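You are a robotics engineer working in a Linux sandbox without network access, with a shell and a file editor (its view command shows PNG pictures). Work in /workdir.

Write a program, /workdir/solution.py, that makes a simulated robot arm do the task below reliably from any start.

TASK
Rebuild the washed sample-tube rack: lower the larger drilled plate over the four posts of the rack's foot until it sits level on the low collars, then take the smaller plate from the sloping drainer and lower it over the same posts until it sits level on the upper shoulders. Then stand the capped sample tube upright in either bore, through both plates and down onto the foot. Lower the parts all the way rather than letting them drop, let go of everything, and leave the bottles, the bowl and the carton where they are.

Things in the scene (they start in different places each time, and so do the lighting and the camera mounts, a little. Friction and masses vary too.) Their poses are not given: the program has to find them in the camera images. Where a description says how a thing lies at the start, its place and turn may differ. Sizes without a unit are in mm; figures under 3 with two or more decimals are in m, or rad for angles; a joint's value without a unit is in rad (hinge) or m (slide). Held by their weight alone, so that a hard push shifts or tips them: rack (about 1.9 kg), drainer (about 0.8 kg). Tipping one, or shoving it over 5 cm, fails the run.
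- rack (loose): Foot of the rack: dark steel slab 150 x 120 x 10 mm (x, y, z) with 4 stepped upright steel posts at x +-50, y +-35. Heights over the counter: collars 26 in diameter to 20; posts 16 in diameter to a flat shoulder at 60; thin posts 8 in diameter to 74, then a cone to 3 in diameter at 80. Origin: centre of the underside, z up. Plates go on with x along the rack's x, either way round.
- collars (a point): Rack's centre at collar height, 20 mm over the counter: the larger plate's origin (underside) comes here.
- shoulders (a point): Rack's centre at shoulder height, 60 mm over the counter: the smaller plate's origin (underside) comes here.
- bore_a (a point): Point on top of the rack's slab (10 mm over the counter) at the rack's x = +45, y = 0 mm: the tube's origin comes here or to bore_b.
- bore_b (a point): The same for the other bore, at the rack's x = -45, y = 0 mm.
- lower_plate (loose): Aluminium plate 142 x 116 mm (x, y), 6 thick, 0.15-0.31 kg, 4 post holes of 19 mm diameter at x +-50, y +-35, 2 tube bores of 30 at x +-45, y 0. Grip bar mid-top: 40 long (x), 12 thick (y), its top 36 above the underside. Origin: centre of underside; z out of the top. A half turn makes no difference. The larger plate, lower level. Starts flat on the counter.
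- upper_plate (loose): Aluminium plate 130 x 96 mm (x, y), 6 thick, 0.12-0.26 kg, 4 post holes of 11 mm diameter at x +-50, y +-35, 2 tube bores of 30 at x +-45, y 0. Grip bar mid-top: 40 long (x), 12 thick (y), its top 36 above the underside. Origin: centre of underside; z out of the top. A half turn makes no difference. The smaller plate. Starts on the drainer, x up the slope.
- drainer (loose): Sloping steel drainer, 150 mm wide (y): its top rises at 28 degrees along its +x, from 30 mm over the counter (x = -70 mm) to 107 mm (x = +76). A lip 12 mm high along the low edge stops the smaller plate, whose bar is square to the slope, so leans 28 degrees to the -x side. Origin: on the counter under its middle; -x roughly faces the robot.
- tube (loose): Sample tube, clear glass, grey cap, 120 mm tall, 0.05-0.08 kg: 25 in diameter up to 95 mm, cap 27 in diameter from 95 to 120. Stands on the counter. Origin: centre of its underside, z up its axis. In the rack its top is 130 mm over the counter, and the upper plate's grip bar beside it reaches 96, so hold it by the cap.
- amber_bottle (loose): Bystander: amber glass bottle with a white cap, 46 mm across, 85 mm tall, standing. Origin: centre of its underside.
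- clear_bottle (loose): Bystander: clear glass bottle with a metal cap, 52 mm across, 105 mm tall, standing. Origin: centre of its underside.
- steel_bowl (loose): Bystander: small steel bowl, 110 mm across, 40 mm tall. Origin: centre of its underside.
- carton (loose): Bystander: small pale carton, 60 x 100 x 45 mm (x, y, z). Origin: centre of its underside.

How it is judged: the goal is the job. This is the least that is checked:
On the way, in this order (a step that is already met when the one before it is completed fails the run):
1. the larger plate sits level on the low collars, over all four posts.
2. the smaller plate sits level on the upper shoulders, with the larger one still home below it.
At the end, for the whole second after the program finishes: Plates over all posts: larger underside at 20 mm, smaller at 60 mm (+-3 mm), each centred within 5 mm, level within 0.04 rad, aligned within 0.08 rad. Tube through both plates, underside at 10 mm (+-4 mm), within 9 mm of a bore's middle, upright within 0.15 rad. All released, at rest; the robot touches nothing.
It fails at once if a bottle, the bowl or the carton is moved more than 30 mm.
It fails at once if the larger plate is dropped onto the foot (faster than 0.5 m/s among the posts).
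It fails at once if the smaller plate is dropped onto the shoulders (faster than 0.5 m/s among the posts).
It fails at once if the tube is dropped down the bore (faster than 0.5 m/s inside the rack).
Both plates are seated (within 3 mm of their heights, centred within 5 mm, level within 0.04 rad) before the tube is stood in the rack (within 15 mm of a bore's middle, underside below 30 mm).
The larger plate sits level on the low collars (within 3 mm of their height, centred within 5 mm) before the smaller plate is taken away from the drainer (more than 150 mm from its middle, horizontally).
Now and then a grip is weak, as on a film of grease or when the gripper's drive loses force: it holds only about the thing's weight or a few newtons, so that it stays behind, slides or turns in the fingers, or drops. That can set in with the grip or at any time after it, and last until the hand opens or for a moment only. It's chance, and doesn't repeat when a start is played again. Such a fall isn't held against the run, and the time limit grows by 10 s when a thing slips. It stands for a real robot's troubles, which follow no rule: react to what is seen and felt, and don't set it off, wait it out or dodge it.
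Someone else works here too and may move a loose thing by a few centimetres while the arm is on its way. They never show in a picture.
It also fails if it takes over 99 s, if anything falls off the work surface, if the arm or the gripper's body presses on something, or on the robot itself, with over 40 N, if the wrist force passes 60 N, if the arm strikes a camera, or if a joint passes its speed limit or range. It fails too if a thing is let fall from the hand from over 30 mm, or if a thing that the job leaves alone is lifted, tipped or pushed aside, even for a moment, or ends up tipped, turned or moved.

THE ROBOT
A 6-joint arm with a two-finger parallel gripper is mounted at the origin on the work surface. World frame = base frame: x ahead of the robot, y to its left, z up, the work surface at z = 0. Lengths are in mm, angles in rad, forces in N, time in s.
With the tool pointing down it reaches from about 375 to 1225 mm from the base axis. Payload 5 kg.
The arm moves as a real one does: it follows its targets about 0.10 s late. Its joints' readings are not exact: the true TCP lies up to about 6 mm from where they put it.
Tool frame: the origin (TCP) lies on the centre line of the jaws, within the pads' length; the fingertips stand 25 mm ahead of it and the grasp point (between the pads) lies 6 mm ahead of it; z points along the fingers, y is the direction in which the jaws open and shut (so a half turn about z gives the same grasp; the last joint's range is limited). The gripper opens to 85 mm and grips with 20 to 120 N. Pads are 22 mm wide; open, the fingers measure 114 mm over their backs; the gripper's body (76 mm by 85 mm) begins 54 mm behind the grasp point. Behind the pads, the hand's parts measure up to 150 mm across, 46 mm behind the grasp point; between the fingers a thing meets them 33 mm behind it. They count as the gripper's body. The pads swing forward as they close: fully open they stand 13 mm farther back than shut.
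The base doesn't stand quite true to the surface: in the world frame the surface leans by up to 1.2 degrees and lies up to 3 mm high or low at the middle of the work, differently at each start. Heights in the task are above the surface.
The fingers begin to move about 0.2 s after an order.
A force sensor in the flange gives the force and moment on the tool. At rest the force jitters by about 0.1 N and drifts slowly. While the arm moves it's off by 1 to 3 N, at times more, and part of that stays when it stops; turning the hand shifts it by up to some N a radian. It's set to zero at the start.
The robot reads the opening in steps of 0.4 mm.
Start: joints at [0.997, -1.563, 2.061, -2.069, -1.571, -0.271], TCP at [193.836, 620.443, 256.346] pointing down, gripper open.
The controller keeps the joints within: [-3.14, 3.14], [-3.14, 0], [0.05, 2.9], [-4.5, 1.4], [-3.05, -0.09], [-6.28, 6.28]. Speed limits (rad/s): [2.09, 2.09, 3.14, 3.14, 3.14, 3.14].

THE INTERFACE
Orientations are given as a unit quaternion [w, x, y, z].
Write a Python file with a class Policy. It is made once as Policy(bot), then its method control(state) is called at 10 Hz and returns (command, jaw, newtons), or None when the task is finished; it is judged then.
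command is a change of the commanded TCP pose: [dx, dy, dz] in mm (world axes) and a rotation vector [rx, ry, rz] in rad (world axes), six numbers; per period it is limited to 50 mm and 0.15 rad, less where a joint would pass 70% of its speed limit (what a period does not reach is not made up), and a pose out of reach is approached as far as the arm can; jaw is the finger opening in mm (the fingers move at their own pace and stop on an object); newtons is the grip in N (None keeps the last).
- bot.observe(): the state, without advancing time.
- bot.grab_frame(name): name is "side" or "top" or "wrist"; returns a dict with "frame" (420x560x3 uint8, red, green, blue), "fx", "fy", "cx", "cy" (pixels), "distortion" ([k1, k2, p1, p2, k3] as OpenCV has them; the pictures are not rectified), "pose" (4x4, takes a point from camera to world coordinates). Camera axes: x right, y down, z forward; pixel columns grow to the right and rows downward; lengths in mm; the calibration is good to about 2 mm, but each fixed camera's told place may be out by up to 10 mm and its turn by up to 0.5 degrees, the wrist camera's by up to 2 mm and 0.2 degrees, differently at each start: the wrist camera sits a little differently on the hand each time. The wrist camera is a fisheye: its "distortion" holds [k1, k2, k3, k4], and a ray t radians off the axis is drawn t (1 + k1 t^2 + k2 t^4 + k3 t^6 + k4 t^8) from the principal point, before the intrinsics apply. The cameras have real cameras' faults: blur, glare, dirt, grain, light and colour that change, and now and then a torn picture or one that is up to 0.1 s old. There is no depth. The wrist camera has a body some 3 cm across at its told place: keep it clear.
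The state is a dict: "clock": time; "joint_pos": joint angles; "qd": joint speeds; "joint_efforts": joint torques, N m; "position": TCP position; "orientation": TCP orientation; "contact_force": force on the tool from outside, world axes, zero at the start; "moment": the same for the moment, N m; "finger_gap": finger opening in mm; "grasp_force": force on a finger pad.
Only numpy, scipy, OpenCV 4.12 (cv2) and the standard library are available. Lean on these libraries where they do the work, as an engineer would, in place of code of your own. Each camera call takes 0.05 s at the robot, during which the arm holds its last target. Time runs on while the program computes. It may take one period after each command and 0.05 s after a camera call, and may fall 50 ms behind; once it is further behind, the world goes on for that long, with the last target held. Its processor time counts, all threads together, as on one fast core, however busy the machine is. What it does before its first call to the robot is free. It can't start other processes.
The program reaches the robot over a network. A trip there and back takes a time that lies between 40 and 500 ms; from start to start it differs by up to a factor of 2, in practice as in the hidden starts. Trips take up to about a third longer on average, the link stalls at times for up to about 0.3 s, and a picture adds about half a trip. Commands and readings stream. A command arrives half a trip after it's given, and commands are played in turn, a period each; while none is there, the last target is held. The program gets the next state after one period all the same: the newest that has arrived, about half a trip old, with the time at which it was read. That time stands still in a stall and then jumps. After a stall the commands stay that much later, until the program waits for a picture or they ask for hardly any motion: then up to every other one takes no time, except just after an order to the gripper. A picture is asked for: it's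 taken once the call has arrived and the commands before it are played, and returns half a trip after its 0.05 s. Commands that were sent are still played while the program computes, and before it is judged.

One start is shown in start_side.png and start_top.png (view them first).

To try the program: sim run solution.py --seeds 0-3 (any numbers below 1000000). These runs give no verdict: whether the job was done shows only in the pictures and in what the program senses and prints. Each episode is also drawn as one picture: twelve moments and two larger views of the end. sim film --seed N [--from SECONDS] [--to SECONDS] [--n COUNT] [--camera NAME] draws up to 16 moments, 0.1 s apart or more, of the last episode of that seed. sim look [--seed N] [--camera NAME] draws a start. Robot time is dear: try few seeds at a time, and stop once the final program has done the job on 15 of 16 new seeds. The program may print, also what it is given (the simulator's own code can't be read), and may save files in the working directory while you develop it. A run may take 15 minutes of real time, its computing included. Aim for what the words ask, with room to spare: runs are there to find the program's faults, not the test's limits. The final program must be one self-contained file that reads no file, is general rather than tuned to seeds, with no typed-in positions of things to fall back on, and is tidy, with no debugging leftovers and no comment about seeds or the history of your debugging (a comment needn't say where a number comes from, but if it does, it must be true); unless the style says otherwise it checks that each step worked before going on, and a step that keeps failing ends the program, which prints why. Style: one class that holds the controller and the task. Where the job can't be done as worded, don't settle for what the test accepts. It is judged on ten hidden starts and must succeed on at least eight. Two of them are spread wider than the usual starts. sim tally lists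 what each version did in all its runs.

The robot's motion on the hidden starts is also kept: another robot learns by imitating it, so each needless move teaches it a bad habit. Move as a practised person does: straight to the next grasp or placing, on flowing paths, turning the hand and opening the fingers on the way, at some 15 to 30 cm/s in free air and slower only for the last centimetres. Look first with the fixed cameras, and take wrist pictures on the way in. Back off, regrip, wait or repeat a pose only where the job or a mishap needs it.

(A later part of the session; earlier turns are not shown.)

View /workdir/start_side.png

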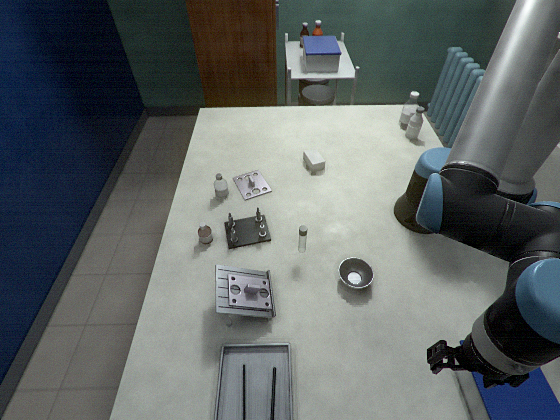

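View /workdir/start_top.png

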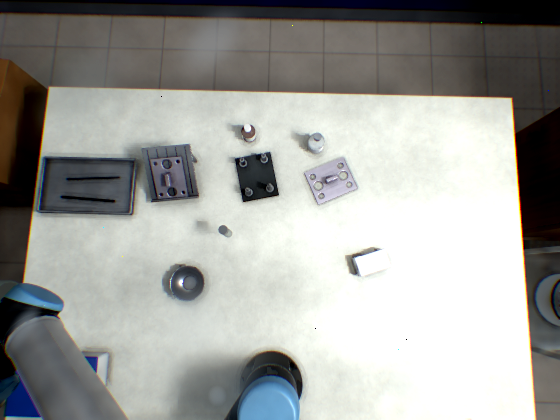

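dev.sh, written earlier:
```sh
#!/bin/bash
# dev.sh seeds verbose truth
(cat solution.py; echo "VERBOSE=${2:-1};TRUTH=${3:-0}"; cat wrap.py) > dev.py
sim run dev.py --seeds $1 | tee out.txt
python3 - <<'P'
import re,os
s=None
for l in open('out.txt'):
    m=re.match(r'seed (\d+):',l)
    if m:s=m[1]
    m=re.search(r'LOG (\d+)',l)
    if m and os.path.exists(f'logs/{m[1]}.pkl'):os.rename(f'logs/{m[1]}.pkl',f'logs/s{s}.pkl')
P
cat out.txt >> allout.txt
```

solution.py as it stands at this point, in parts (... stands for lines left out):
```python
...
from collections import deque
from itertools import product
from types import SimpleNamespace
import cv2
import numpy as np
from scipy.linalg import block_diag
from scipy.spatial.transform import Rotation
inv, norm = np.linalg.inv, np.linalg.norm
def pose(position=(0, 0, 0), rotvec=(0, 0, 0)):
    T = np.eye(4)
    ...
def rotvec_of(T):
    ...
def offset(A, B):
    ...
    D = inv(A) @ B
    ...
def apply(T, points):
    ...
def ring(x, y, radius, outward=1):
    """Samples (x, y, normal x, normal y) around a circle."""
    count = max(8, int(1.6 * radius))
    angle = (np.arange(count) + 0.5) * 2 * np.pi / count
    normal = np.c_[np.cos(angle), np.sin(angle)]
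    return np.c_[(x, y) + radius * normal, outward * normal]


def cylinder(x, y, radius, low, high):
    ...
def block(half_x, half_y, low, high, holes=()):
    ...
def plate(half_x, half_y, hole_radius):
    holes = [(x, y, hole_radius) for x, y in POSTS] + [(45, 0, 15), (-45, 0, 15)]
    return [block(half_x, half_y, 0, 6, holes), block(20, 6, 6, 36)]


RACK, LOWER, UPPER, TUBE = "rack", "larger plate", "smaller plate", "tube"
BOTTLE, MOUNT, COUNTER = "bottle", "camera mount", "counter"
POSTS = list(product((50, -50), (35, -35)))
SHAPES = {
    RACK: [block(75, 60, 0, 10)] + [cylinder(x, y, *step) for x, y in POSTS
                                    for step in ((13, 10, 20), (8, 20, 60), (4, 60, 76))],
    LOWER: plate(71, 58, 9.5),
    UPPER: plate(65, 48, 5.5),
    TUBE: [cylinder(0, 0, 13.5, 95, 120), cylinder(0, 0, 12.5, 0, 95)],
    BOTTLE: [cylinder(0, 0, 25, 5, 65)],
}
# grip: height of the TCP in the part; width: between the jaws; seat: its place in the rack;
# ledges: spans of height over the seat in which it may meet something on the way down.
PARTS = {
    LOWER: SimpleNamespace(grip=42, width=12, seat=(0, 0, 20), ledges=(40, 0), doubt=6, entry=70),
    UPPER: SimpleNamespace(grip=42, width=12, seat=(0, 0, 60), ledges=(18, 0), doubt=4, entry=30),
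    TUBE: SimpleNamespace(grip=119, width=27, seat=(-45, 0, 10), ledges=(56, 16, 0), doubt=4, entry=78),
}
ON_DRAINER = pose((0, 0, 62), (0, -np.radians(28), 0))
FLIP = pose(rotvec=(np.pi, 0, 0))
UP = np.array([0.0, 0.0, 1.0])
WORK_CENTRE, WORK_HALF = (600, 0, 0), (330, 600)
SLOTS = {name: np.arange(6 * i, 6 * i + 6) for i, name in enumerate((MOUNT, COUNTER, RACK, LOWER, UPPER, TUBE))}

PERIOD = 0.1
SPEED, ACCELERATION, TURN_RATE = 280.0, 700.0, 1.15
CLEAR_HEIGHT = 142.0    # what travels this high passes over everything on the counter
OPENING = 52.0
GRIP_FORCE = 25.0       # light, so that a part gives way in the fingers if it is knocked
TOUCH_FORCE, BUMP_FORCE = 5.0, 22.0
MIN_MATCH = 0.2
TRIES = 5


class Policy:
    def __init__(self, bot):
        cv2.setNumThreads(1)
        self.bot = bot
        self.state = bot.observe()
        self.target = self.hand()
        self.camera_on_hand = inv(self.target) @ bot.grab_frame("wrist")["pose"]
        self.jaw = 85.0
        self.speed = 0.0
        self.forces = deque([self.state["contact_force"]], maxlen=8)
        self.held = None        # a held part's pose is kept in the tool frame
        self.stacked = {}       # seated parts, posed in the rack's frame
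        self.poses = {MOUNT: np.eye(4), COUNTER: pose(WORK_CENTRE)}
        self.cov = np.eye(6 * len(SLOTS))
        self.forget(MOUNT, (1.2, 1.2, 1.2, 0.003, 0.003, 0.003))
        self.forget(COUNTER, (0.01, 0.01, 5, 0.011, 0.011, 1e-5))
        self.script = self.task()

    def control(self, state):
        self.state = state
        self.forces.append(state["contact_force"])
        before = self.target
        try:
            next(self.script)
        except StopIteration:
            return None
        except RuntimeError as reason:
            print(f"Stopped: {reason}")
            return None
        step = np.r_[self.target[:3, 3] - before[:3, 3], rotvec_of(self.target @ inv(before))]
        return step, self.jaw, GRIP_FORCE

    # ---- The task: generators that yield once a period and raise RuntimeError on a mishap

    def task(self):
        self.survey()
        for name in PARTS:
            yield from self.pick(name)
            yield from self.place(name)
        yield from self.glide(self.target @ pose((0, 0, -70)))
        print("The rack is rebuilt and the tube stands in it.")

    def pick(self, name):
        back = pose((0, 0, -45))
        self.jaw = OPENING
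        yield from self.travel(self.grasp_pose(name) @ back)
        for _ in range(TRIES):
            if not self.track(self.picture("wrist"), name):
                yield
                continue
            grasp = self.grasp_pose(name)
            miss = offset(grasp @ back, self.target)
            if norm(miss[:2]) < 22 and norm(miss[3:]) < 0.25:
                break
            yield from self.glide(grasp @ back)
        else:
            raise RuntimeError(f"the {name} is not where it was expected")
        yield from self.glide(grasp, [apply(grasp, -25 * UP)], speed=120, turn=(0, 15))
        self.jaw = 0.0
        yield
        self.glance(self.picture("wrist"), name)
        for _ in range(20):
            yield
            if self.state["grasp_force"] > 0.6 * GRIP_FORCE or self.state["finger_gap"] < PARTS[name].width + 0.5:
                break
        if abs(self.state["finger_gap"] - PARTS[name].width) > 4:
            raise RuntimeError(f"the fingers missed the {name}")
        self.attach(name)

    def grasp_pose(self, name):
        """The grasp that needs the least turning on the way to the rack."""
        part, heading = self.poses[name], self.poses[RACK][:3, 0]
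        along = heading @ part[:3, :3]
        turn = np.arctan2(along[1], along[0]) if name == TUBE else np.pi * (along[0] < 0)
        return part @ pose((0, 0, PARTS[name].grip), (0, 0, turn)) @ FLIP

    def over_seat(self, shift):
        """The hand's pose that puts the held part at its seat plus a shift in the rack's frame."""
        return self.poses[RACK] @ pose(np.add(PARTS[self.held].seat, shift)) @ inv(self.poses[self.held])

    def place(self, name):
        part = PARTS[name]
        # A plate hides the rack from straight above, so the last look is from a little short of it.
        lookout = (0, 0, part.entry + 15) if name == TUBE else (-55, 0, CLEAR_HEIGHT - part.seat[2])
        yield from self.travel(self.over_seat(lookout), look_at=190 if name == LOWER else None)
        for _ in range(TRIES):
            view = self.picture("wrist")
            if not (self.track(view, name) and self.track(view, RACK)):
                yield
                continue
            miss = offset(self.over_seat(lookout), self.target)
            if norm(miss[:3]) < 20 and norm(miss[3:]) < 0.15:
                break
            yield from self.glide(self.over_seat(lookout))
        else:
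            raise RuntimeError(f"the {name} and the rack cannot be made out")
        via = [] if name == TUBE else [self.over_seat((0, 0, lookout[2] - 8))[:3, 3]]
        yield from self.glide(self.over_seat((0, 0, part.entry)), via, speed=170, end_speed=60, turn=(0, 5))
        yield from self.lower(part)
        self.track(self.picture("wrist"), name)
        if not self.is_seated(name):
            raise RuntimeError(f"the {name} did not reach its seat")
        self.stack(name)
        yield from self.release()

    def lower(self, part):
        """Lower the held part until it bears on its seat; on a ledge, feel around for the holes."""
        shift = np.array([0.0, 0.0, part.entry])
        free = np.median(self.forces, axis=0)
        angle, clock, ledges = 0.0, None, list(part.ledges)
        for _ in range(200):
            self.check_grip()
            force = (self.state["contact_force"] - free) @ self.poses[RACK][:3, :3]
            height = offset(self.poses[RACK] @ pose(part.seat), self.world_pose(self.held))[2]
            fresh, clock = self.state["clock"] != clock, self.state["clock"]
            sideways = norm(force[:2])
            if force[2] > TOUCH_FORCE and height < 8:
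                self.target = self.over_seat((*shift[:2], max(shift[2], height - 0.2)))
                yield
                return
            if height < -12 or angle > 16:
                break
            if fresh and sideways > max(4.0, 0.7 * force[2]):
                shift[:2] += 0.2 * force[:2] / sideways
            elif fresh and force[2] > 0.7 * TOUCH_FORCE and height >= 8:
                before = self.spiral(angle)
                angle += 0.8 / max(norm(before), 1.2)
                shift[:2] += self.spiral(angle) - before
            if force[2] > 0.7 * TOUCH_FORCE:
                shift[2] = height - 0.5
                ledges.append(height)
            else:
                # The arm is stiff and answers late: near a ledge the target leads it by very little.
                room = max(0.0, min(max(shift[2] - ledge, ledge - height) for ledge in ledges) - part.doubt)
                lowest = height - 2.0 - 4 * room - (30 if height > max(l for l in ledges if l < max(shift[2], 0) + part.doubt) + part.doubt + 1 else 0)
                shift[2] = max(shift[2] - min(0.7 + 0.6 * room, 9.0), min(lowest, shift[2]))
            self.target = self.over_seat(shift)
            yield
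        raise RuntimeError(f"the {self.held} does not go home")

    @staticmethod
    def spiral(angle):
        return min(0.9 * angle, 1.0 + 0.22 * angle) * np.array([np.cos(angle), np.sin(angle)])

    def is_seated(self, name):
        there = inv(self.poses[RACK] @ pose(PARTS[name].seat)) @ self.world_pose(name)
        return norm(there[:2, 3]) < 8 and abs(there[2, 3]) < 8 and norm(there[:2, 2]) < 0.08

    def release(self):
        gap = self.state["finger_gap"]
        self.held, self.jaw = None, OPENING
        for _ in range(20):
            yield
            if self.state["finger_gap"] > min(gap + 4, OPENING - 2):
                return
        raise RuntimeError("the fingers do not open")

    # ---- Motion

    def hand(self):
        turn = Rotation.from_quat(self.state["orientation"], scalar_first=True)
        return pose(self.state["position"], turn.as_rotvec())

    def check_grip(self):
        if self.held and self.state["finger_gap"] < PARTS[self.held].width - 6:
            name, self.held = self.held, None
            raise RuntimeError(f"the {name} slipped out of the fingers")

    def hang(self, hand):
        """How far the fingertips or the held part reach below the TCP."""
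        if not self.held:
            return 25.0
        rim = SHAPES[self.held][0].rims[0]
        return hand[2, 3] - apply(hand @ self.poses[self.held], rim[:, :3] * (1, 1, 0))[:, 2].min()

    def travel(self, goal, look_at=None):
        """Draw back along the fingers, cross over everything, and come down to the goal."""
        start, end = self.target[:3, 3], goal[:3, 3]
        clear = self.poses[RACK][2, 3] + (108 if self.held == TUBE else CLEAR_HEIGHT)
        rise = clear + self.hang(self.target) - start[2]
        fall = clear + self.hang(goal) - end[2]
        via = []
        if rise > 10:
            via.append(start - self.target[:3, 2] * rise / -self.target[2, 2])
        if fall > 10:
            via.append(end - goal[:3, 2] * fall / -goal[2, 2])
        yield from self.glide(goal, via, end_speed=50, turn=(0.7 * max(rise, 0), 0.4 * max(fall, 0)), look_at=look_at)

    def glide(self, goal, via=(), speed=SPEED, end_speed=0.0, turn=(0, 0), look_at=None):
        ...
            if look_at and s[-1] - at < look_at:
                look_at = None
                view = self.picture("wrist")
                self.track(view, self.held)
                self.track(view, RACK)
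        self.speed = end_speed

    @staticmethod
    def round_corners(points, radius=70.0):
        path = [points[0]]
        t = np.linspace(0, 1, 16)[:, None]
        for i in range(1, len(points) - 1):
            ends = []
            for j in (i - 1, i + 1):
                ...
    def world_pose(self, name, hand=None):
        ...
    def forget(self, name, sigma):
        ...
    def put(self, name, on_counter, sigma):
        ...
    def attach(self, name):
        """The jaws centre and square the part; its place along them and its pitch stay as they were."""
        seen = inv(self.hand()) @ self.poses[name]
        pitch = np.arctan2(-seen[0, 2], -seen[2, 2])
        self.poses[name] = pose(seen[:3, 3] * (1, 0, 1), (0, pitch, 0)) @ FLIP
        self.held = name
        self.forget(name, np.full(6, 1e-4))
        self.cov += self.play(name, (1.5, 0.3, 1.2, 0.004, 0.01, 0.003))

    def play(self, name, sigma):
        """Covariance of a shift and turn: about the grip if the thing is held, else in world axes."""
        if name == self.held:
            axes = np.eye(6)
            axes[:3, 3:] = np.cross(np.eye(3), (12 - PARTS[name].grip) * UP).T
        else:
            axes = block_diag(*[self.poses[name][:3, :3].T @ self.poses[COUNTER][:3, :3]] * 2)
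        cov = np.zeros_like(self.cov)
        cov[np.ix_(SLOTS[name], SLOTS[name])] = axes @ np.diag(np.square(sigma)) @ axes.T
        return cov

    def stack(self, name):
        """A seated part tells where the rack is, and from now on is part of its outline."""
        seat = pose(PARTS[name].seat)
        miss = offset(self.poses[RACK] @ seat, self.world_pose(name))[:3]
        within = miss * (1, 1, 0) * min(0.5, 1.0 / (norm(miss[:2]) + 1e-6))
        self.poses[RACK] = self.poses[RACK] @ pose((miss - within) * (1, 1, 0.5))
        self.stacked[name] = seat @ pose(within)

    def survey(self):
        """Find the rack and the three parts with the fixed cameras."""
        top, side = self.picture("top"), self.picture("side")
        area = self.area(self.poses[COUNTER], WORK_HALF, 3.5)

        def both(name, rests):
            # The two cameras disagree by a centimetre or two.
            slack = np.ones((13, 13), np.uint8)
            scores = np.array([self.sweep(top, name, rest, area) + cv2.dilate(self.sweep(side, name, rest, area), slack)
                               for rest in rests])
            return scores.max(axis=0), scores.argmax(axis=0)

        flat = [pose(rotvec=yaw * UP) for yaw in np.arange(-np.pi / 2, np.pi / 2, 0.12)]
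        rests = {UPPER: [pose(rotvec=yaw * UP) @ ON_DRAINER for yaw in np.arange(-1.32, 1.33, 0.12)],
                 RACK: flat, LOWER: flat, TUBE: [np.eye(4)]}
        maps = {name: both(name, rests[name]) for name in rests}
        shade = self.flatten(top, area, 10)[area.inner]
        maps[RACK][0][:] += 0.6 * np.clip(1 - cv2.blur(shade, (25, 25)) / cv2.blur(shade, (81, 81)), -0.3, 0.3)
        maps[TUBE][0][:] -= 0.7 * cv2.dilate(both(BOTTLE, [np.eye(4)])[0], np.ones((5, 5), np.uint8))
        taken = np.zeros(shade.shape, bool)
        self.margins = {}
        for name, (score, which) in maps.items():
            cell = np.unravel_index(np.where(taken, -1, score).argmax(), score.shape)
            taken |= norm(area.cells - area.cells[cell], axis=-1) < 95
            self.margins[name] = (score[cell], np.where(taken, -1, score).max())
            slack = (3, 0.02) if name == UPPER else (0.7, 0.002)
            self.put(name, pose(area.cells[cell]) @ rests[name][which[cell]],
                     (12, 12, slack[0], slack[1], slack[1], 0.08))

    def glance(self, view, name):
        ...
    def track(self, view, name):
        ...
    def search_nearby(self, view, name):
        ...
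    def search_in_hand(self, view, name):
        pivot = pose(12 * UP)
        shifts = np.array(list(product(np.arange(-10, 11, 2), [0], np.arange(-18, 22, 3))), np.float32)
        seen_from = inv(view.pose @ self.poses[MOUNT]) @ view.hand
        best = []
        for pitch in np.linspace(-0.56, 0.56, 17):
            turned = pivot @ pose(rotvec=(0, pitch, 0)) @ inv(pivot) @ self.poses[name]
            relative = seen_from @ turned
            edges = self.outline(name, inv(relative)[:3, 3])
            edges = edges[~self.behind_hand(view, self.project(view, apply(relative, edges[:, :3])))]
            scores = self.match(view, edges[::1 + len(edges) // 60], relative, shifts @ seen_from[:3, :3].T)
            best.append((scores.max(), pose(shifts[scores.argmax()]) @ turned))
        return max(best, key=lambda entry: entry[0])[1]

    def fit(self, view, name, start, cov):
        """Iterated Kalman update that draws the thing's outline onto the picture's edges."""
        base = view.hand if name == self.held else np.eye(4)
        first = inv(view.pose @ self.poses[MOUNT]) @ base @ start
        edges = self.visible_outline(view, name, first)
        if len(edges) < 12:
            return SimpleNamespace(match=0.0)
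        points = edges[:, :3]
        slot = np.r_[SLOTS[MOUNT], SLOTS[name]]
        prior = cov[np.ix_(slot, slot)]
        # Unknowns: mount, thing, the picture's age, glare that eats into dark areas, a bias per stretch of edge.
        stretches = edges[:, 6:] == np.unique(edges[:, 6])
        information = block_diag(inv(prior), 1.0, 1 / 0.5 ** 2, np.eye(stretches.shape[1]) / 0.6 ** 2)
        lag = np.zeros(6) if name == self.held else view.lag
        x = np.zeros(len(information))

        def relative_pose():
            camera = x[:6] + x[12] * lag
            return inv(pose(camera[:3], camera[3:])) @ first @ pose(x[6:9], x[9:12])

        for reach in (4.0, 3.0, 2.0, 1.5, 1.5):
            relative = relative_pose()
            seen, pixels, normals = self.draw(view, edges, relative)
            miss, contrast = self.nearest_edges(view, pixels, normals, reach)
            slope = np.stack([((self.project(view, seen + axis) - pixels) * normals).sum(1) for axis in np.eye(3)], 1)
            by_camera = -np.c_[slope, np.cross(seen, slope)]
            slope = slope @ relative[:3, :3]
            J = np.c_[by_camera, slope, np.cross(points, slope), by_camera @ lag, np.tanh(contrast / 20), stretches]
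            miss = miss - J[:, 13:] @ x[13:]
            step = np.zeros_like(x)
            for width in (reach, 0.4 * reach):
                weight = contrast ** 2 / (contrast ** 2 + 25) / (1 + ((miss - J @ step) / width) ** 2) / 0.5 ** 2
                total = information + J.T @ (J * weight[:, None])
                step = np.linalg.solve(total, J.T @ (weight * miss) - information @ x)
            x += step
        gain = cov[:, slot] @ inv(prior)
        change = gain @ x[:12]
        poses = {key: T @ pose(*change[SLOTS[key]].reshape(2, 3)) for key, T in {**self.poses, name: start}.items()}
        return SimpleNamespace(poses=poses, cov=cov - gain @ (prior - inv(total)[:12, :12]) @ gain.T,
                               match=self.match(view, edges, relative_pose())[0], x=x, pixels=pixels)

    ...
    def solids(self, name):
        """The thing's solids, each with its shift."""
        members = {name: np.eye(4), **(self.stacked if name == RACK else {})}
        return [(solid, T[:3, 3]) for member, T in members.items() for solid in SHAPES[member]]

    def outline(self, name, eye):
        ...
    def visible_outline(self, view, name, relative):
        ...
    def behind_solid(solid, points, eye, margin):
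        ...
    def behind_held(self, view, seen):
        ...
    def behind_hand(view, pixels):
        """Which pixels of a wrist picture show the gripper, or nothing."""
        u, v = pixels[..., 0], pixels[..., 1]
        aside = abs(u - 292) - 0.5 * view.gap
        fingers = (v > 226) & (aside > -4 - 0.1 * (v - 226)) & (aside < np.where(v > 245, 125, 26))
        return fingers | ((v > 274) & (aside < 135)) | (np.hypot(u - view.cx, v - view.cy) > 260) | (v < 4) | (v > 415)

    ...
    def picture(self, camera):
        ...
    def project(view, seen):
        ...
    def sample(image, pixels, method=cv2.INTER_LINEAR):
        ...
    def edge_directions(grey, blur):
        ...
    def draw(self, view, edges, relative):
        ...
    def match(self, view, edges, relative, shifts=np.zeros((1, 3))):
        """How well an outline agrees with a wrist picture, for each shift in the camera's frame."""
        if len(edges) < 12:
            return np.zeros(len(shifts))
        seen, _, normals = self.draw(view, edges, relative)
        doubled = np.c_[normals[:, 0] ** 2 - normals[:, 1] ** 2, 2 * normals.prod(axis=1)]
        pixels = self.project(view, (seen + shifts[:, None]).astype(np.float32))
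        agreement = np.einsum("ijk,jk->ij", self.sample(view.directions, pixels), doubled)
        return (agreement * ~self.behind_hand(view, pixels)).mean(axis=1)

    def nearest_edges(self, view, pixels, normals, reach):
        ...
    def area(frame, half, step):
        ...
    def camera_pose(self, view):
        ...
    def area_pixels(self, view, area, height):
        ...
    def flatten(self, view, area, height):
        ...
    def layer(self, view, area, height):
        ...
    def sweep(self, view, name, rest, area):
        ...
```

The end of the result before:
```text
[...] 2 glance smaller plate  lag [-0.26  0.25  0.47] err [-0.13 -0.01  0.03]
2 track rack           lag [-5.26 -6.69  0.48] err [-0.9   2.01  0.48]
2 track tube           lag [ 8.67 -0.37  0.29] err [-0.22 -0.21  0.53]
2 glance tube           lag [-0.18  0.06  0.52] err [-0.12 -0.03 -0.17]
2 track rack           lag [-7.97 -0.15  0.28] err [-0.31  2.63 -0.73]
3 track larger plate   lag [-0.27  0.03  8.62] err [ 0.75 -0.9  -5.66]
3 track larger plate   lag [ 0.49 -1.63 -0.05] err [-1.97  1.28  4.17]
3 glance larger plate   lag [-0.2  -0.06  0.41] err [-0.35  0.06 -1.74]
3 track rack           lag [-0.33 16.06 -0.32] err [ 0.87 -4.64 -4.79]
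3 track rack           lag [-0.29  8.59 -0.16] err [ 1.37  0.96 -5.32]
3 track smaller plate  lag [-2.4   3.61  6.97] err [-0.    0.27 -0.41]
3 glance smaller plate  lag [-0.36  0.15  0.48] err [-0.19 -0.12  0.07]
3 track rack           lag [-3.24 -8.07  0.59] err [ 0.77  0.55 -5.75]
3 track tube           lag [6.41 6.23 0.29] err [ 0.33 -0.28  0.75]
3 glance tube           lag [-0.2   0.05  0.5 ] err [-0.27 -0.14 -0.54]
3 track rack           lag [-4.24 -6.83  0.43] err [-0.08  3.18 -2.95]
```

```bash
cd /workdir; cat > ed.py <<'E'
class Ed:
    def __init__(s,f='solution.py'):s.f=f;s.t=open(f).read()
    def rep(s,a,b):
        assert a in s.t,a
        s.t=s.t.replace(a,b)
    def span(s,a,b,new):
        i=s.t.index(a);j=s.t.index(b,i);s.t=s.t[:i]+new+s.t[j:]
    def save(s):open(s.f,'w').write(s.t)
E
python3 - <<'E'
from ed import Ed
e=Ed()
e.span("# grip: height","ON_DRAINER",'''# grip: height of the TCP in the part; width: between the jaws; seat: its place in the rack;
# ledges: heights over the seat at which it may catch; doubt: how far those heights may be out;
# entry: height over the seat from which it is lowered by feel.
PARTS = {
    LOWER: SimpleNamespace(grip=42, width=12, seat=(0, 0, 20), ledges=(40,), doubt=5.0, entry=72),
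    UPPER: SimpleNamespace(grip=40, width=12, seat=(0, 0, 60), ledges=(19,), doubt=3.0, entry=40),
    TUBE: SimpleNamespace(grip=118, width=27, seat=(-45, 0, 10), ledges=(56, 16), doubt=3.0, entry=78),
}
''')
e.span("GRIP_FORCE = ","MIN_MATCH",'''GRIP_FORCE = 40.0
TOUCH_FORCE, BUMP_FORCE = 4.0, 20.0
CREEP, LEAD = 1.0, 2.3  # where contact is near: mm a period, and mm by which the target may lead the stiff arm
SLIDE = 14.0            # a part may hang this much lower than when it was last seen
''')
e.span("    def task(self)","    @staticmethod\n    def spiral",'''    def task(self):
        self.survey()
        for name in PARTS:
            yield from self.install(name)
        yield from self.glide(self.target @ pose(-70 * UP))
        print("The rack is rebuilt and the tube stands in it.")

    def install(self, name):
        for attempt in range(TRIES):
            try:
                if attempt and not self.held:
                    yield from self.find_again(name)
                    if self.is_seated(name):
                        self.stacked[name] = pose(PARTS[name].seat)
                        return
                if not self.held:
                    yield from self.pick(name)
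                yield from self.place(name)
                return
            except RuntimeError as mishap:
                print(f"At {self.state['clock']:.1f} s: {mishap}")
        raise RuntimeError(f"the {name} could not be put in place in {TRIES} tries")

    def pick(self, name):
        back = pose(-45 * UP)
        grasp = self.choose_grasp(name)
        self.jaw = OPENING
        yield from self.travel(self.poses[name] @ grasp @ back, end_speed=40)
        yield from self.line_up([name], lambda: self.poses[name] @ grasp @ back, 22)
        goal = self.poses[name] @ grasp
        yield from self.glide(goal, [apply(goal, -32 * UP)], speed=130, turn=(0, 15))
        yield
        self.jaw = 0.0
        yield
        view = self.picture("wrist")
        self.glance(view, name)
        yield
        self.rack_seen = name != LOWER or self.track(view, RACK)
        for _ in range(20):
            yield
            if self.state["grasp_force"] > 0.6 * GRIP_FORCE or self.state["finger_gap"] < PARTS[name].width + 0.5:
                break
        if abs(self.state["finger_gap"] - PARTS[name].width) > 4:
            raise RuntimeError(f"the fingers did not close on the {name}")
        self.attach(name)

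    def choose_grasp(self, name):
        """The hand's pose in the part: little turning on the way to the rack, the camera on the rack's side."""
        part, rack = self.poses[name], self.poses[RACK]
        toward = rack[:3, 3] - part[:3, 3]
        along = (rack[:3, 0] + (name == LOWER) * 0.4 * toward / (norm(toward) + 1)) @ part[:3, :3]
        turn = np.arctan2(along[1], along[0]) if name == TUBE else np.pi * (along[0] < 0)
        return pose(PARTS[name].grip * UP, turn * UP) @ FLIP

    def line_up(self, names, goal, tolerance, settle=0):
        """Look at the named things, and follow if the goal that depends on them turns out to be far off."""
        for _ in range(3):
            for _ in range(settle):
                yield
            view = self.picture("wrist")
            if not all(self.track(view, name) for name in names):
                yield
                self.check_grip()
                continue
            miss = offset(goal(), self.target)
            if norm(miss[:2]) < tolerance and norm(miss[3:]) < 0.25:
                return
            yield from self.glide(goal())
        raise RuntimeError(f"cannot make out the {' and the '.join(names)}")

    def over_seat(self, shift):
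        """The hand's pose that puts the held part at its seat plus a shift in the rack's frame."""
        return self.poses[RACK] @ pose(np.add(PARTS[self.held].seat, shift)) @ inv(self.poses[self.held])

    def place(self, name):
        part = PARTS[name]
        # A plate hides the rack from straight above, so the last look is from a little short of it.
        lookout = (0, 0, part.entry + 18) if name == TUBE else (-55, 0, CLEAR_HEIGHT - part.seat[2])
        yield from self.travel(self.over_seat(lookout), look_at=None if self.rack_seen else 170)
        yield from self.line_up([name, RACK], lambda: self.over_seat(lookout), 25, settle=2)
        via = [] if name == TUBE else [self.over_seat((0, 0, lookout[2] - 8))[:3, 3]]
        yield from self.glide(self.over_seat(part.entry * UP), via, speed=170, end_speed=70, turn=(0, 5))
        yield from self.lower(part)
        before = self.poses[name]
        self.track(self.picture("wrist"), name)
        if self.is_seated(name):
            self.stack(name)
            yield from self.release()
        elif self.poses[name][2, 3] < before[2, 3] - 6:
            yield from self.release()
            raise RuntimeError(f"the {name} slid up in the fingers")
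        else:
            raise RuntimeError(f"the {name} did not reach its seat")

    def lower(self, part):
        """Lower the held part until it bears on its seat; on a ledge, feel around for the holes."""
        shift = part.entry * UP
        free = np.median(self.forces, axis=0)
        slow = [(-99, SLIDE)] + [(ledge - part.doubt, ledge + part.doubt) for ledge in part.ledges]
        angle, clock = 0.0, None
        for _ in range(200):
            self.check_grip()
            force = (self.state["contact_force"] - free) @ self.poses[RACK][:3, :3]
            height = offset(self.poses[RACK] @ pose(part.seat), self.world_pose(self.held))[2]
            fresh, clock = self.state["clock"] != clock, self.state["clock"]
            touching, sideways = force[2] > TOUCH_FORCE, norm(force[:2])
            if (touching and height < 9) or height < -12 or angle > 16:
                break
            if fresh and sideways > max(TOUCH_FORCE, 0.7 * force[2]):
                shift[:2] += 0.25 * force[:2] / sideways
            elif fresh and touching:
                before = self.spiral(angle)
                angle += 0.8 / max(norm(before), 1.2)
                shift[:2] += self.spiral(angle) - before
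            if touching:
                shift[2] = height - 0.5
                slow.append((height - 3, height + 3))
            else:
                top = max(high for low, high in slow if height > low)
                step = np.clip(0.6 * (shift[2] - top), CREEP, 9.0)
                shift[2] = max(shift[2] - step, min(top, height - LEAD, shift[2]))
            self.target = self.over_seat(shift)
            yield
        self.target = self.over_seat((*shift[:2], height - 0.2))
        yield

''')
e.rep('''        self.held, self.jaw = None, OPENING
''','''        self.detach()
        self.jaw = OPENING
''')
e.rep('''    # ---- Motion
''','''    def find_again(self, name):
        """After a mishap: let go, draw back for a view, and look for the part."""
        yield from self.release()
        rise = max(self.poses[RACK][2, 3] + 175 - self.target[2, 3], 1)
        yield from self.glide(self.target @ pose(-rise * UP))
        for _ in range(3):
            yield
        self.picture("top"), self.picture("side")
        self.put(name, inv(self.poses[COUNTER]) @ self.rested, (10, 10, 1, 0.01, 0.01, 0.1))
        if not self.track(self.picture("wrist"), name):
            raise RuntimeError(f"cannot find the {name}")

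    # ---- Motion
''')
e.rep('''            name, self.held = self.held, None
''','''            name = self.held
            self.detach()
''')
e.rep("def travel(self, goal, look_at=None)","def travel(self, goal, **options)")
e.rep("end_speed=50, turn=(0.7 * max(rise, 0), 0.4 * max(fall, 0)), look_at=look_at)","turn=(0.7 * max(rise, 0), 0.4 * max(fall, 0)), **options)")
e.rep('''        seen = inv(self.hand()) @ self.poses[name]
''','''        self.rested = self.poses[name]
        seen = inv(self.hand()) @ self.poses[name]
''')
e.rep('''    def play(self''','''    def detach(self):
        if self.held:
            self.poses[self.held], self.held = self.world_pose(self.held), None

    def play(self''')
e.span("        within = miss","    def survey",'''        H = np.zeros((3, len(self.cov)))
        H[:, SLOTS[RACK]] = np.c_[np.eye(3), np.cross(np.eye(3), seat[:3, 3]).T]
        H[:, SLOTS[name][:3]] = -np.eye(3)
        gain = self.cov @ H.T @ inv(H @ self.cov @ H.T + np.diag([0.8, 0.8, 0.2]) ** 2)
        self.poses, self.cov = self.corrected(self.poses, gain @ miss), self.cov - gain @ H @ self.cov
        self.stacked[name] = seat @ pose(np.clip(miss - H @ gain @ miss, -1.2, 1.2) * (1, 1, 0))

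    @staticmethod
    def corrected(poses, change):
        return {name: T @ pose(*change[SLOTS[name]].reshape(2, 3)) for name, T in poses.items()}

''')
e.span("        change = gain @ x[:12]","        return SimpleNamespace(poses=poses","        poses = self.corrected({**self.poses, name: start}, gain @ x[:12])\n")
e.rep("block_diag(inv(prior), 1.0,","block_diag(inv(prior), 1 / 0.3 ** 2,")
e.span("        pivot = pose(12","        seen_from =",'''        """A plate may have slid and swung between the pads; the tube hangs plumb and can only have slid."""
        pivot = pose(12 * UP)
        across, pitches = ([0], [0]) if name == TUBE else (np.arange(-10, 11, 2), np.linspace(-0.56, 0.56, 17))
        along = np.arange(-28, 22, 1.5) if name == TUBE else np.arange(-15, 22, 3)
        shifts = np.array(list(product(across, [0], along)), np.float32)
''')
e.rep("for pitch in np.linspace(-0.56, 0.56, 17):","for pitch in pitches:")
e.rep('''        members = {name''','''        if name == self.held == TUBE:   # the glass cannot be told from what is behind it
            return [(SHAPES[TUBE][0], np.zeros(3))]
        members = {name''')
e.rep("aside = abs(u - 292) - 0.5 * view.gap","aside = abs(u - 291 - 0.1 * np.clip(v - 226, 0, 50)) - 0.5 * view.gap")
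e.rep("(aside > -4 - 0.1 * (v - 226))","(aside > -3.5)")
e.rep("count = max(8, int(1.6 * radius))","count = max(8, int(2.2 * radius))")
e.rep("if len(edges) < 12","if len(edges) < 8")
e.rep("        self.held = None  ","        self.rack_seen = False\n        self.held = None  ")
e.rep("self.rack_seen = name != LOWER or self.track(view, RACK)","self.rack_seen = name != LOWER or self.track(view, RACK) and False")
e.save()
E
./dev.sh 4-11 1 1 | grep -v -e ' track .*held True' -e glance -e attach -e 'lower$' -e LOG -e drawn
```

```text
seed 4: ran (47.05 s, 0.48 s of it while the program computed)
  peaks (forces smoothed over 0.04 s; joint_speed as a share of its limit): {'wrist_N': 24.5, 'joint_speed': 0.47}
  printed:
    4.2 track larger plate  True [0.28 0.3 ] [ 3.96 -4.3   1.06] [ 0.44  0.15 -4.  ] 0.03s
    5.6 track rack  True [0.24 0.27] [ 4.41 -1.88  0.85] [ 0.28 -0.11  0.2 ] 0.05s
    7.4 track rack  True [0.4 0.4] [-0.35  5.42  1.37] [-0.19 -0.11  0.29] 0.05s
    8.8 track rack  True [0.37 0.35] [ 2.21  1.2  -0.67] [ 0.19 -0.43  1.02] 0.04s
    16.8 lowered in 7.1 spiral 16.1
    20.0 TRUTH 0 [6.43 3.66] 5.05
    21.8 TRUTH 1 [69.41 68.45] 68.93
    At 22.5 s: the larger plate did not reach its seat
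    22.8 track rack  True [0.08 0.31] [ 1.84 67.47 -1.86] [ 0.35 -0.02 -7.4 ] 0.04s
    24.1 track rack  True [0.05 0.51] [  4.92 -17.26   0.93] [-0.06 -0.09  1.58] 0.04s
    25.1 track rack  True [0.37 0.39] [-1.13 -3.84  0.18] [ 0.03 -0.09  0.1 ] 0.05s
    34.4 lowered in 8.3 spiral 16.1
    38.0 TRUTH 0 [ 0.71 -3.33] -1.31
    40.5 TRUTH 1 [62.31 60.23] 61.27
    At 41.7 s: the larger plate slid up in the fingers
    42.9 track larger plate  False [0.   0.05] [ 0. -0. -0.] [-0. -0. -0.] 0.02s
    At 42.9 s: cannot find the larger plate
    44.0 track larger plate  False [0.   0.05] [ 0. -0. -0.] [-0. -0. -0.] 0.02s
    At 44.0 s: cannot find the larger plate
    45.1 track larger plate  False [0.   0.04] [ 0. -0. -0.] [-0. -0. -0.] 0.02s
    At 45.1 s: cannot find the larger plate
    Stopped: the larger plate could not be put in place in 5 tries
seed 5: stopped at 46.59 s: the force at the wrist passed 60 N (46.59 s, 0.49 s of it while the program computed)
  peaks (forces smoothed over 0.04 s; joint_speed as a share of its limit): {'wrist_N': 60.81, 'joint_speed': 0.53}
  printed:
    4.9 track larger plate  True [0.32 0.32] [-1.92 -4.21  3.71] [-0.04 -0.21 -0.31] 0.03s
    6.0 track rack  True [0.35 0.27] [ 4.1   4.6  -0.67] [-0.04  0.28 -1.7 ] 0.04s
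    8.0 track rack  True [0.3  0.27] [ -3.65 -11.21   4.51] [0.71 0.42 4.74] 0.05s
    9.1 track rack  True [0.54 0.56] [ 3.25  4.13 -1.04] [-0.1  -0.19 -1.49] 0.04s
    15.2 lowered in 5.2 spiral 2.0
    19.5 TRUTH 0 [ 2.09 -2.13] -0.02
    22.4 TRUTH 1 [3.18 0.05] 1.62
    23.5 STACK larger plate [-0.59  1.67 -2.05] [ 0.01  0.2  -0.1 ] mount [-0.9   1.19 -1.54] [-0.1   0.08  0.23] counter 7.7 [0.89 0.02 0.  ]
    26.2 track smaller plate  True [0.54 0.55] [-1.69  0.68 -0.5 ] [ 0.21 -0.22 -0.45] 0.03s
    29.8 track rack  True [0.36 0.35] [-0.77  0.42 -0.1 ] [-0.01  0.11  0.06] 0.04s
    33.9 lowered in 3.3 spiral 0
    33.9 STACK smaller plate [ 0.33  0.25 -0.52] [ 0.06 -0.11  0.1 ] mount [-0.83  0.99 -1.56] [-0.25  0.06  0.14] counter 6.7 [0.76 0.17 0.  ]
    35.7 track tube  True [0.61 0.62] [ 2.44  1.61 -0.46] [-0.04  0.11 -0.47] 0.02s
    38.4 track rack  True [0.44 0.45] [-0.8   0.08 -0.11] [-0.09 -0.26 -0.22] 0.07s
    43.5 lowered in 4.5 spiral 0
    At 43.5 s: the tube did not reach its seat
    44.5 track rack  True [0.48 0.47] [ 0.19  0.47 -0.06] [ 0.06  0.12 -0.17] 0.06s
seed 6: ran (42.79 s, 0.5 s of it while the program computed)
  peaks (forces smoothed over 0.04 s; joint_speed as a share of its limit): {'wrist_N': 39.61, 'joint_speed': 0.36}
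  printed:
    5.0 track larger plate  True [0.33 0.29] [ 7.74 -2.21  4.42] [ 0.12  0.57 -1.34] 0.03s
    6.3 track rack  False [0.19 0.23] [ 0.  0. -0.] [ 0.  0. -0.] 0.05s
    7.8 track rack  True [0.39 0.39] [4.07 0.88 0.81] [ 0.18  0.07 -2.39] 0.05s
    8.9 track rack  True [0.55 0.54] [0.38 1.4  0.38] [ 0.07  0.04 -0.2 ] 0.04s
    13.9 lowered in 4.1 spiral 0
    17.2 TRUTH 0 [ 1.51 -0.85] 0.33
    20.0 TRUTH 1 [ 2.01 -0.82] 0.6
    20.9 STACK larger plate [-0.03  0.63  4.83] [ 0.07  0.01 -0.01] mount [-0.8   0.11  0.97] [ 0.03  0.08 -0.11] counter 2.2 [-0.11  0.57 -0.  ]
    23.4 track smaller plate  True [0.15 0.54] [ 5.9   7.24 -1.76] [0.71 0.61 1.2 ] 0.03s
    26.8 track rack  True [0.24 0.16] [ 0.34 -0.01 -0.05] [ 0.03 -0.01  0.05] 0.04s
    30.8 lowered in 3.1 spiral 0
    30.8 STACK smaller plate [ 0.3  -0.08  0.41] [-0.01  0.06  0.04] mount [-0.45  0.04 -0.08] [ 0.18 -0.1  -0.22] counter 5.1 [ 0.3   0.56 -0.  ]
    32.4 track tube  True [0.62 0.62] [ 2.11  4.05 -0.2 ] [-0.02  0.06 -0.79] 0.02s
    35.0 track rack  True [0.37 0.37] [-0.05  0.11  0.06] [-0.05 -0.02  0.01] 0.06s
    40.2 lowered in 4.7 spiral 0
    40.2 STACK tube [ 0.83 -0.15 -2.15] [-0.01 -0.07  0.01] mount [-0.64  0.09 -0.32] [ 0.2  -0.09 -0.2 ] counter 5.1 [ 0.28  0.55 -0.  ]
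    The rack is rebuilt and the tube stands in it.
seed 7: ran (45.16 s, 0.5 s of it while the program computed)
  peaks (forces smoothed over 0.04 s; joint_speed as a share of its limit): {'wrist_N': 37.22, 'joint_speed': 0.46}
  printed:
    3.7 track larger plate  True [0.35 0.35] [ 0.96 -0.04 11.  ] [ 1.12  0.49 -0.31] 0.03s
    4.9 track rack  True [0.33 0.32] [-0.27 -0.2  -0.27] [ 0.08  0.08 -0.86] 0.04s
    6.1 track rack  True [0.42 0.42] [-0.18  0.37 -0.27] [-0.24  0.16  0.13] 0.05s
    7.3 track rack  True [0.44 0.41] [-0.08  0.84 -0.17] [ 0.04 -0.06  0.06] 0.04s
    13.4 lowered in 5.2 spiral 0
    17.2 TRUTH 0 [ 2.17 -1.03] 0.57
    20.2 TRUTH 1 [ 2.03 -1.14] 0.44
    21.2 STACK larger plate [0.19 0.47 1.04] [ 0.05 -0.02 -0.06] mount [-0.52  0.63 -0.64] [-0.07  0.28  0.03] counter 7.7 [ 1.23 -0.23  0.01]
    24.1 track smaller plate  True [0.59 0.59] [ 1.47  2.52 -0.44] [-0.34  0.3   0.42] 0.03s
    28.0 track rack  True [0.41 0.41] [-0.04  0.08 -0.22] [-0.04 -0.04  0.06] 0.04s
    32.4 lowered in 3.5 spiral 0
    32.4 STACK smaller plate [ 0.02 -0.07 -0.45] [0.   0.09 0.02] mount [-0.26  0.94 -1.18] [ 0.01  0.25 -0.  ] counter 8.7 [ 1.15 -0.31  0.  ]
    34.0 track tube  True [0.61 0.61] [ 0.77  3.89 -0.19] [-0.1  -0.02 -1.  ] 0.02s
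    36.8 track rack  True [0.37 0.37] [ 0.06 -0.02  0.12] [ 0.02 -0.13  0.05] 0.06s
    42.4 lowered in 5.1 spiral 0
    42.4 STACK tube [ 1.33 -0.09 -1.5 ] [-0.01 -0.1   0.01] mount [-0.13  0.94 -1.34] [-0.02  0.19 -0.01] counter 8.4 [ 1.19 -0.42  0.  ]
    The rack is rebuilt and the tube stands in it.
seed 8: ran (43.55 s, 0.53 s of it while the program computed)
  peaks (forces smoothed over 0.04 s; joint_speed as a share of its limit): {'wrist_N': 27.89, 'joint_speed': 0.44}; upsets: ['lower_plate was moved 16 mm at 4.4 s']
  printed:
    4.8 track larger plate  True [0.06 0.32] [-12.14  21.17   0.41] [ 0.51 -0.05  1.53] 0.03s
    5.6 track larger plate  True [0.29 0.33] [-0.35 -0.47  1.76] [-0.01  0.06 -0.47] 0.03s
    6.8 track rack  True [0.3 0.3] [ 4.95  7.71 -1.4 ] [ 0.02 -0.32  1.05] 0.05s
    8.3 track rack  True [0.45 0.45] [-1.34 -0.7   0.8 ] [ 0.25  0.2  -0.1 ] 0.05s
    9.8 track rack  True [0.55 0.55] [-0.26  2.17 -0.19] [-0.01  0.14  0.29] 0.04s
    14.8 lowered in 4.1 spiral 0
    18.3 TRUTH 0 [ 2.29 -0.88] 0.71
    21.3 TRUTH 1 [ 1.47 -1.75] -0.14
    22.3 STACK larger plate [ 0.5  -0.14  1.68] [-0.03  0.49  0.  ] mount [ 0.22 -0.44  1.39] [ 0.21 -0.07 -0.42] counter 1.2 [ 0.37 -0.36  0.  ]
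    24.5 track smaller plate  True [0.48 0.47] [ 0.8   8.43 -0.48] [-0.72  0.72 -1.92] 0.03s
    27.6 track rack  True [0.47 0.47] [ 0.47  0.63 -0.02] [ 0.01  0.09 -0.07] 0.05s
    31.6 lowered in 3.1 spiral 0
    31.6 STACK smaller plate [ 0.45 -0.52  0.48] [-0.1   0.19  0.05] mount [-0.11 -0.08  0.47] [ 0.3  -0.03 -0.35] counter 2.5 [ 0.45 -0.36  0.  ]
    33.1 track tube  True [0.64 0.65] [-0.67  7.19 -0.36] [-0.1   0.07 -1.65] 0.02s
    35.6 track rack  True [0.5 0.5] [ 0.23 -0.17  0.  ] [-0.12  0.04  0.23] 0.07s
    41.1 lowered in 5.0 spiral 0
    41.1 STACK tube [ 1.06 -0.4  -3.07] [-0.05 -0.08  0.01] mount [-0.01 -0.01  0.11] [ 0.28 -0.06 -0.36] counter 2.3 [ 0.29 -0.3   0.  ]
    The rack is rebuilt and the tube stands in it.
seed 9: stopped at 27.41 s: the force at the wrist passed 60 N (27.41 s, 0.51 s of it while the program computed)
  peaks (forces smoothed over 0.04 s; joint_speed as a share of its limit): {'wrist_N': 60.67, 'joint_speed': 0.34}; upsets: ['lower_plate was moved 22 mm at 5.0 s']
  printed:
    5.6 track larger plate  True [0.15 0.41] [ -2.68 -32.79   7.98] [-0.36 -0.15  3.85] 0.03s
    6.2 track larger plate  True [0.38 0.38] [-0.3   0.35  3.25] [-0.8   0.09 -0.05] 0.02s
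    7.5 track rack  False [0.08 0.11] [ 0.  0. -0.] [-0.  0. -0.] 0.05s
    9.2 track rack  True [0.22 0.25] [-4.56 -2.12  1.14] [-0.02 -0.98  2.1 ] 0.06s
    10.4 track rack  True [0.51 0.51] [-2.09  0.55 -1.96] [-0.26  0.06  0.22] 0.05s
    15.9 lowered in 4.7 spiral 0
    21.8 TRUTH 0 [ 3.77 -4.04] -0.13
    26.5 TRUTH 1 [ 2.92 -3.65] -0.36
seed 10: ran (41.97 s, 0.52 s of it while the program computed)
  peaks (forces smoothed over 0.04 s; joint_speed as a share of its limit): {'wrist_N': 33.65, 'joint_speed': 0.42}
  printed:
    3.1 track larger plate  True [0.33 0.34] [ 0.5  -0.11  8.09] [0.82 0.01 2.23] 0.03s
    4.3 track rack  True [0.21 0.2 ] [0.58 2.5  1.61] [-0.11  0.28  1.08] 0.06s
    5.8 track rack  True [0.37 0.37] [ 1.19 -1.83 -2.08] [ 0.11  0.52 -1.94] 0.05s
    7.0 track rack  True [0.54 0.53] [-0.37  0.91 -0.08] [-0.02  0.16 -0.55] 0.04s
    12.9 lowered in 5.0 spiral 1.3
    16.7 TRUTH 0 [ 1.37 -2.15] -0.39
    19.6 TRUTH 1 [ 2.54 -0.7 ] 0.92
    20.7 STACK larger plate [-0.57  1.06 -2.3 ] [ 0.1   0.05 -0.04] mount [ 0.56  0.35 -0.28] [-0.06  0.1  -0.2 ] counter 5.6 [0.4  0.66 0.  ]
    22.7 track smaller plate  True [0.58 0.57] [ 2.94 -3.51 -2.43] [-1.59 -0.03 -1.02] 0.03s
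    25.9 track rack  True [0.44 0.44] [-1.46  1.45 -0.14] [ 0.03  0.02 -0.07] 0.04s
    29.9 lowered in 3.3 spiral 0
    29.9 STACK smaller plate [ 0.24 -0.4  -0.37] [ 0.01  0.52 -0.09] mount [ 1.03  0.51 -0.42] [-0.13 -0.04 -0.23] counter 4.9 [0.6  0.68 0.  ]
    31.5 track tube  True [0.58 0.58] [-2.02  3.85 -0.54] [ 0.04  0.04 -1.25] 0.02s
    34.2 track rack  True [0.47 0.48] [-0.24  0.62  0.05] [-0.11 -0.07 -0.05] 0.06s
    39.4 lowered in 4.7 spiral 0
    39.4 STACK tube [ 0.95 -0.55 -2.28] [-0.05 -0.06  0.01] mount [ 0.97  0.61 -0.64] [-0.12 -0.06 -0.23] counter 4.6 [0.65 0.68 0.  ]
    The rack is rebuilt and the tube stands in it.
seed 11: stopped at 50.65 s: the force at the wrist passed 60 N (50.65 s, 0.54 s of it while the program computed)
  peaks (forces smoothed over 0.04 s; joint_speed as a share of its limit): {'wrist_N': 64.05, 'joint_speed': 0.44}
  printed:
    5.1 track larger plate  True [0.3  0.31] [ 1.83  7.77 -0.88] [-0.39  0.78 -1.52] 0.03s
    6.3 track rack  False [0. 0.] [ 0. -0.  0.] [ 0. -0. -0.] 0.03s
    7.7 track rack  False [ 0.   -0.01] [0. 0. 0.] [ 0. -0.  0.] 0.04s
    8.9 track rack  True [0.49 0.52] [8.29 2.78 0.08] [ 0.84 -0.47  1.04] 0.04s
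    16.9 lowered in 7.1 spiral 7.9
    20.6 TRUTH 0 [3.84 0.6 ] 2.22
    23.5 TRUTH 1 [4.96 1.71] 3.34
    24.6 STACK larger plate [ 1.28  3.39 -1.33] [-0.02  0.56 -0.01] mount [-0.41 -0.15  3.39] [ 0.04 -0.17  0.1 ] counter 1.0 [ 0.85  0.63 -0.01]
    27.6 track smaller plate  True [0.25 0.49] [  5.32   4.2  -11.93] [ 1.61 -0.43  1.75] 0.03s
    31.8 track rack  True [0.28 0.22] [-0.43 -0.19  0.02] [0.02 0.1  0.05] 0.05s
    36.2 lowered in 3.5 spiral 0
    36.2 STACK smaller plate [ 1.11  0.26 -0.32] [-0.1  -0.01 -0.02] mount [-0.74 -0.21  2.82] [ 0.17 -0.25  0.07] counter -1.1 [ 0.26  0.5  -0.01]
    37.7 track tube  True [0.64 0.64] [ 8.47 -0.26 -0.4 ] [-0.11 -0.05 -0.99] 0.02s
    40.6 track rack  True [0.42 0.42] [ 0.54  0.31 -0.27] [-0.12 -0.11 -0.21] 0.06s
    47.4 lowered in 6.3 spiral 0
    At 47.4 s: the tube did not reach its seat
    48.5 track rack  True [0.41 0.41] [ 0.14  0.14 -0.42] [-0.07 -0.1   0.06] 0.06s
8 run
```

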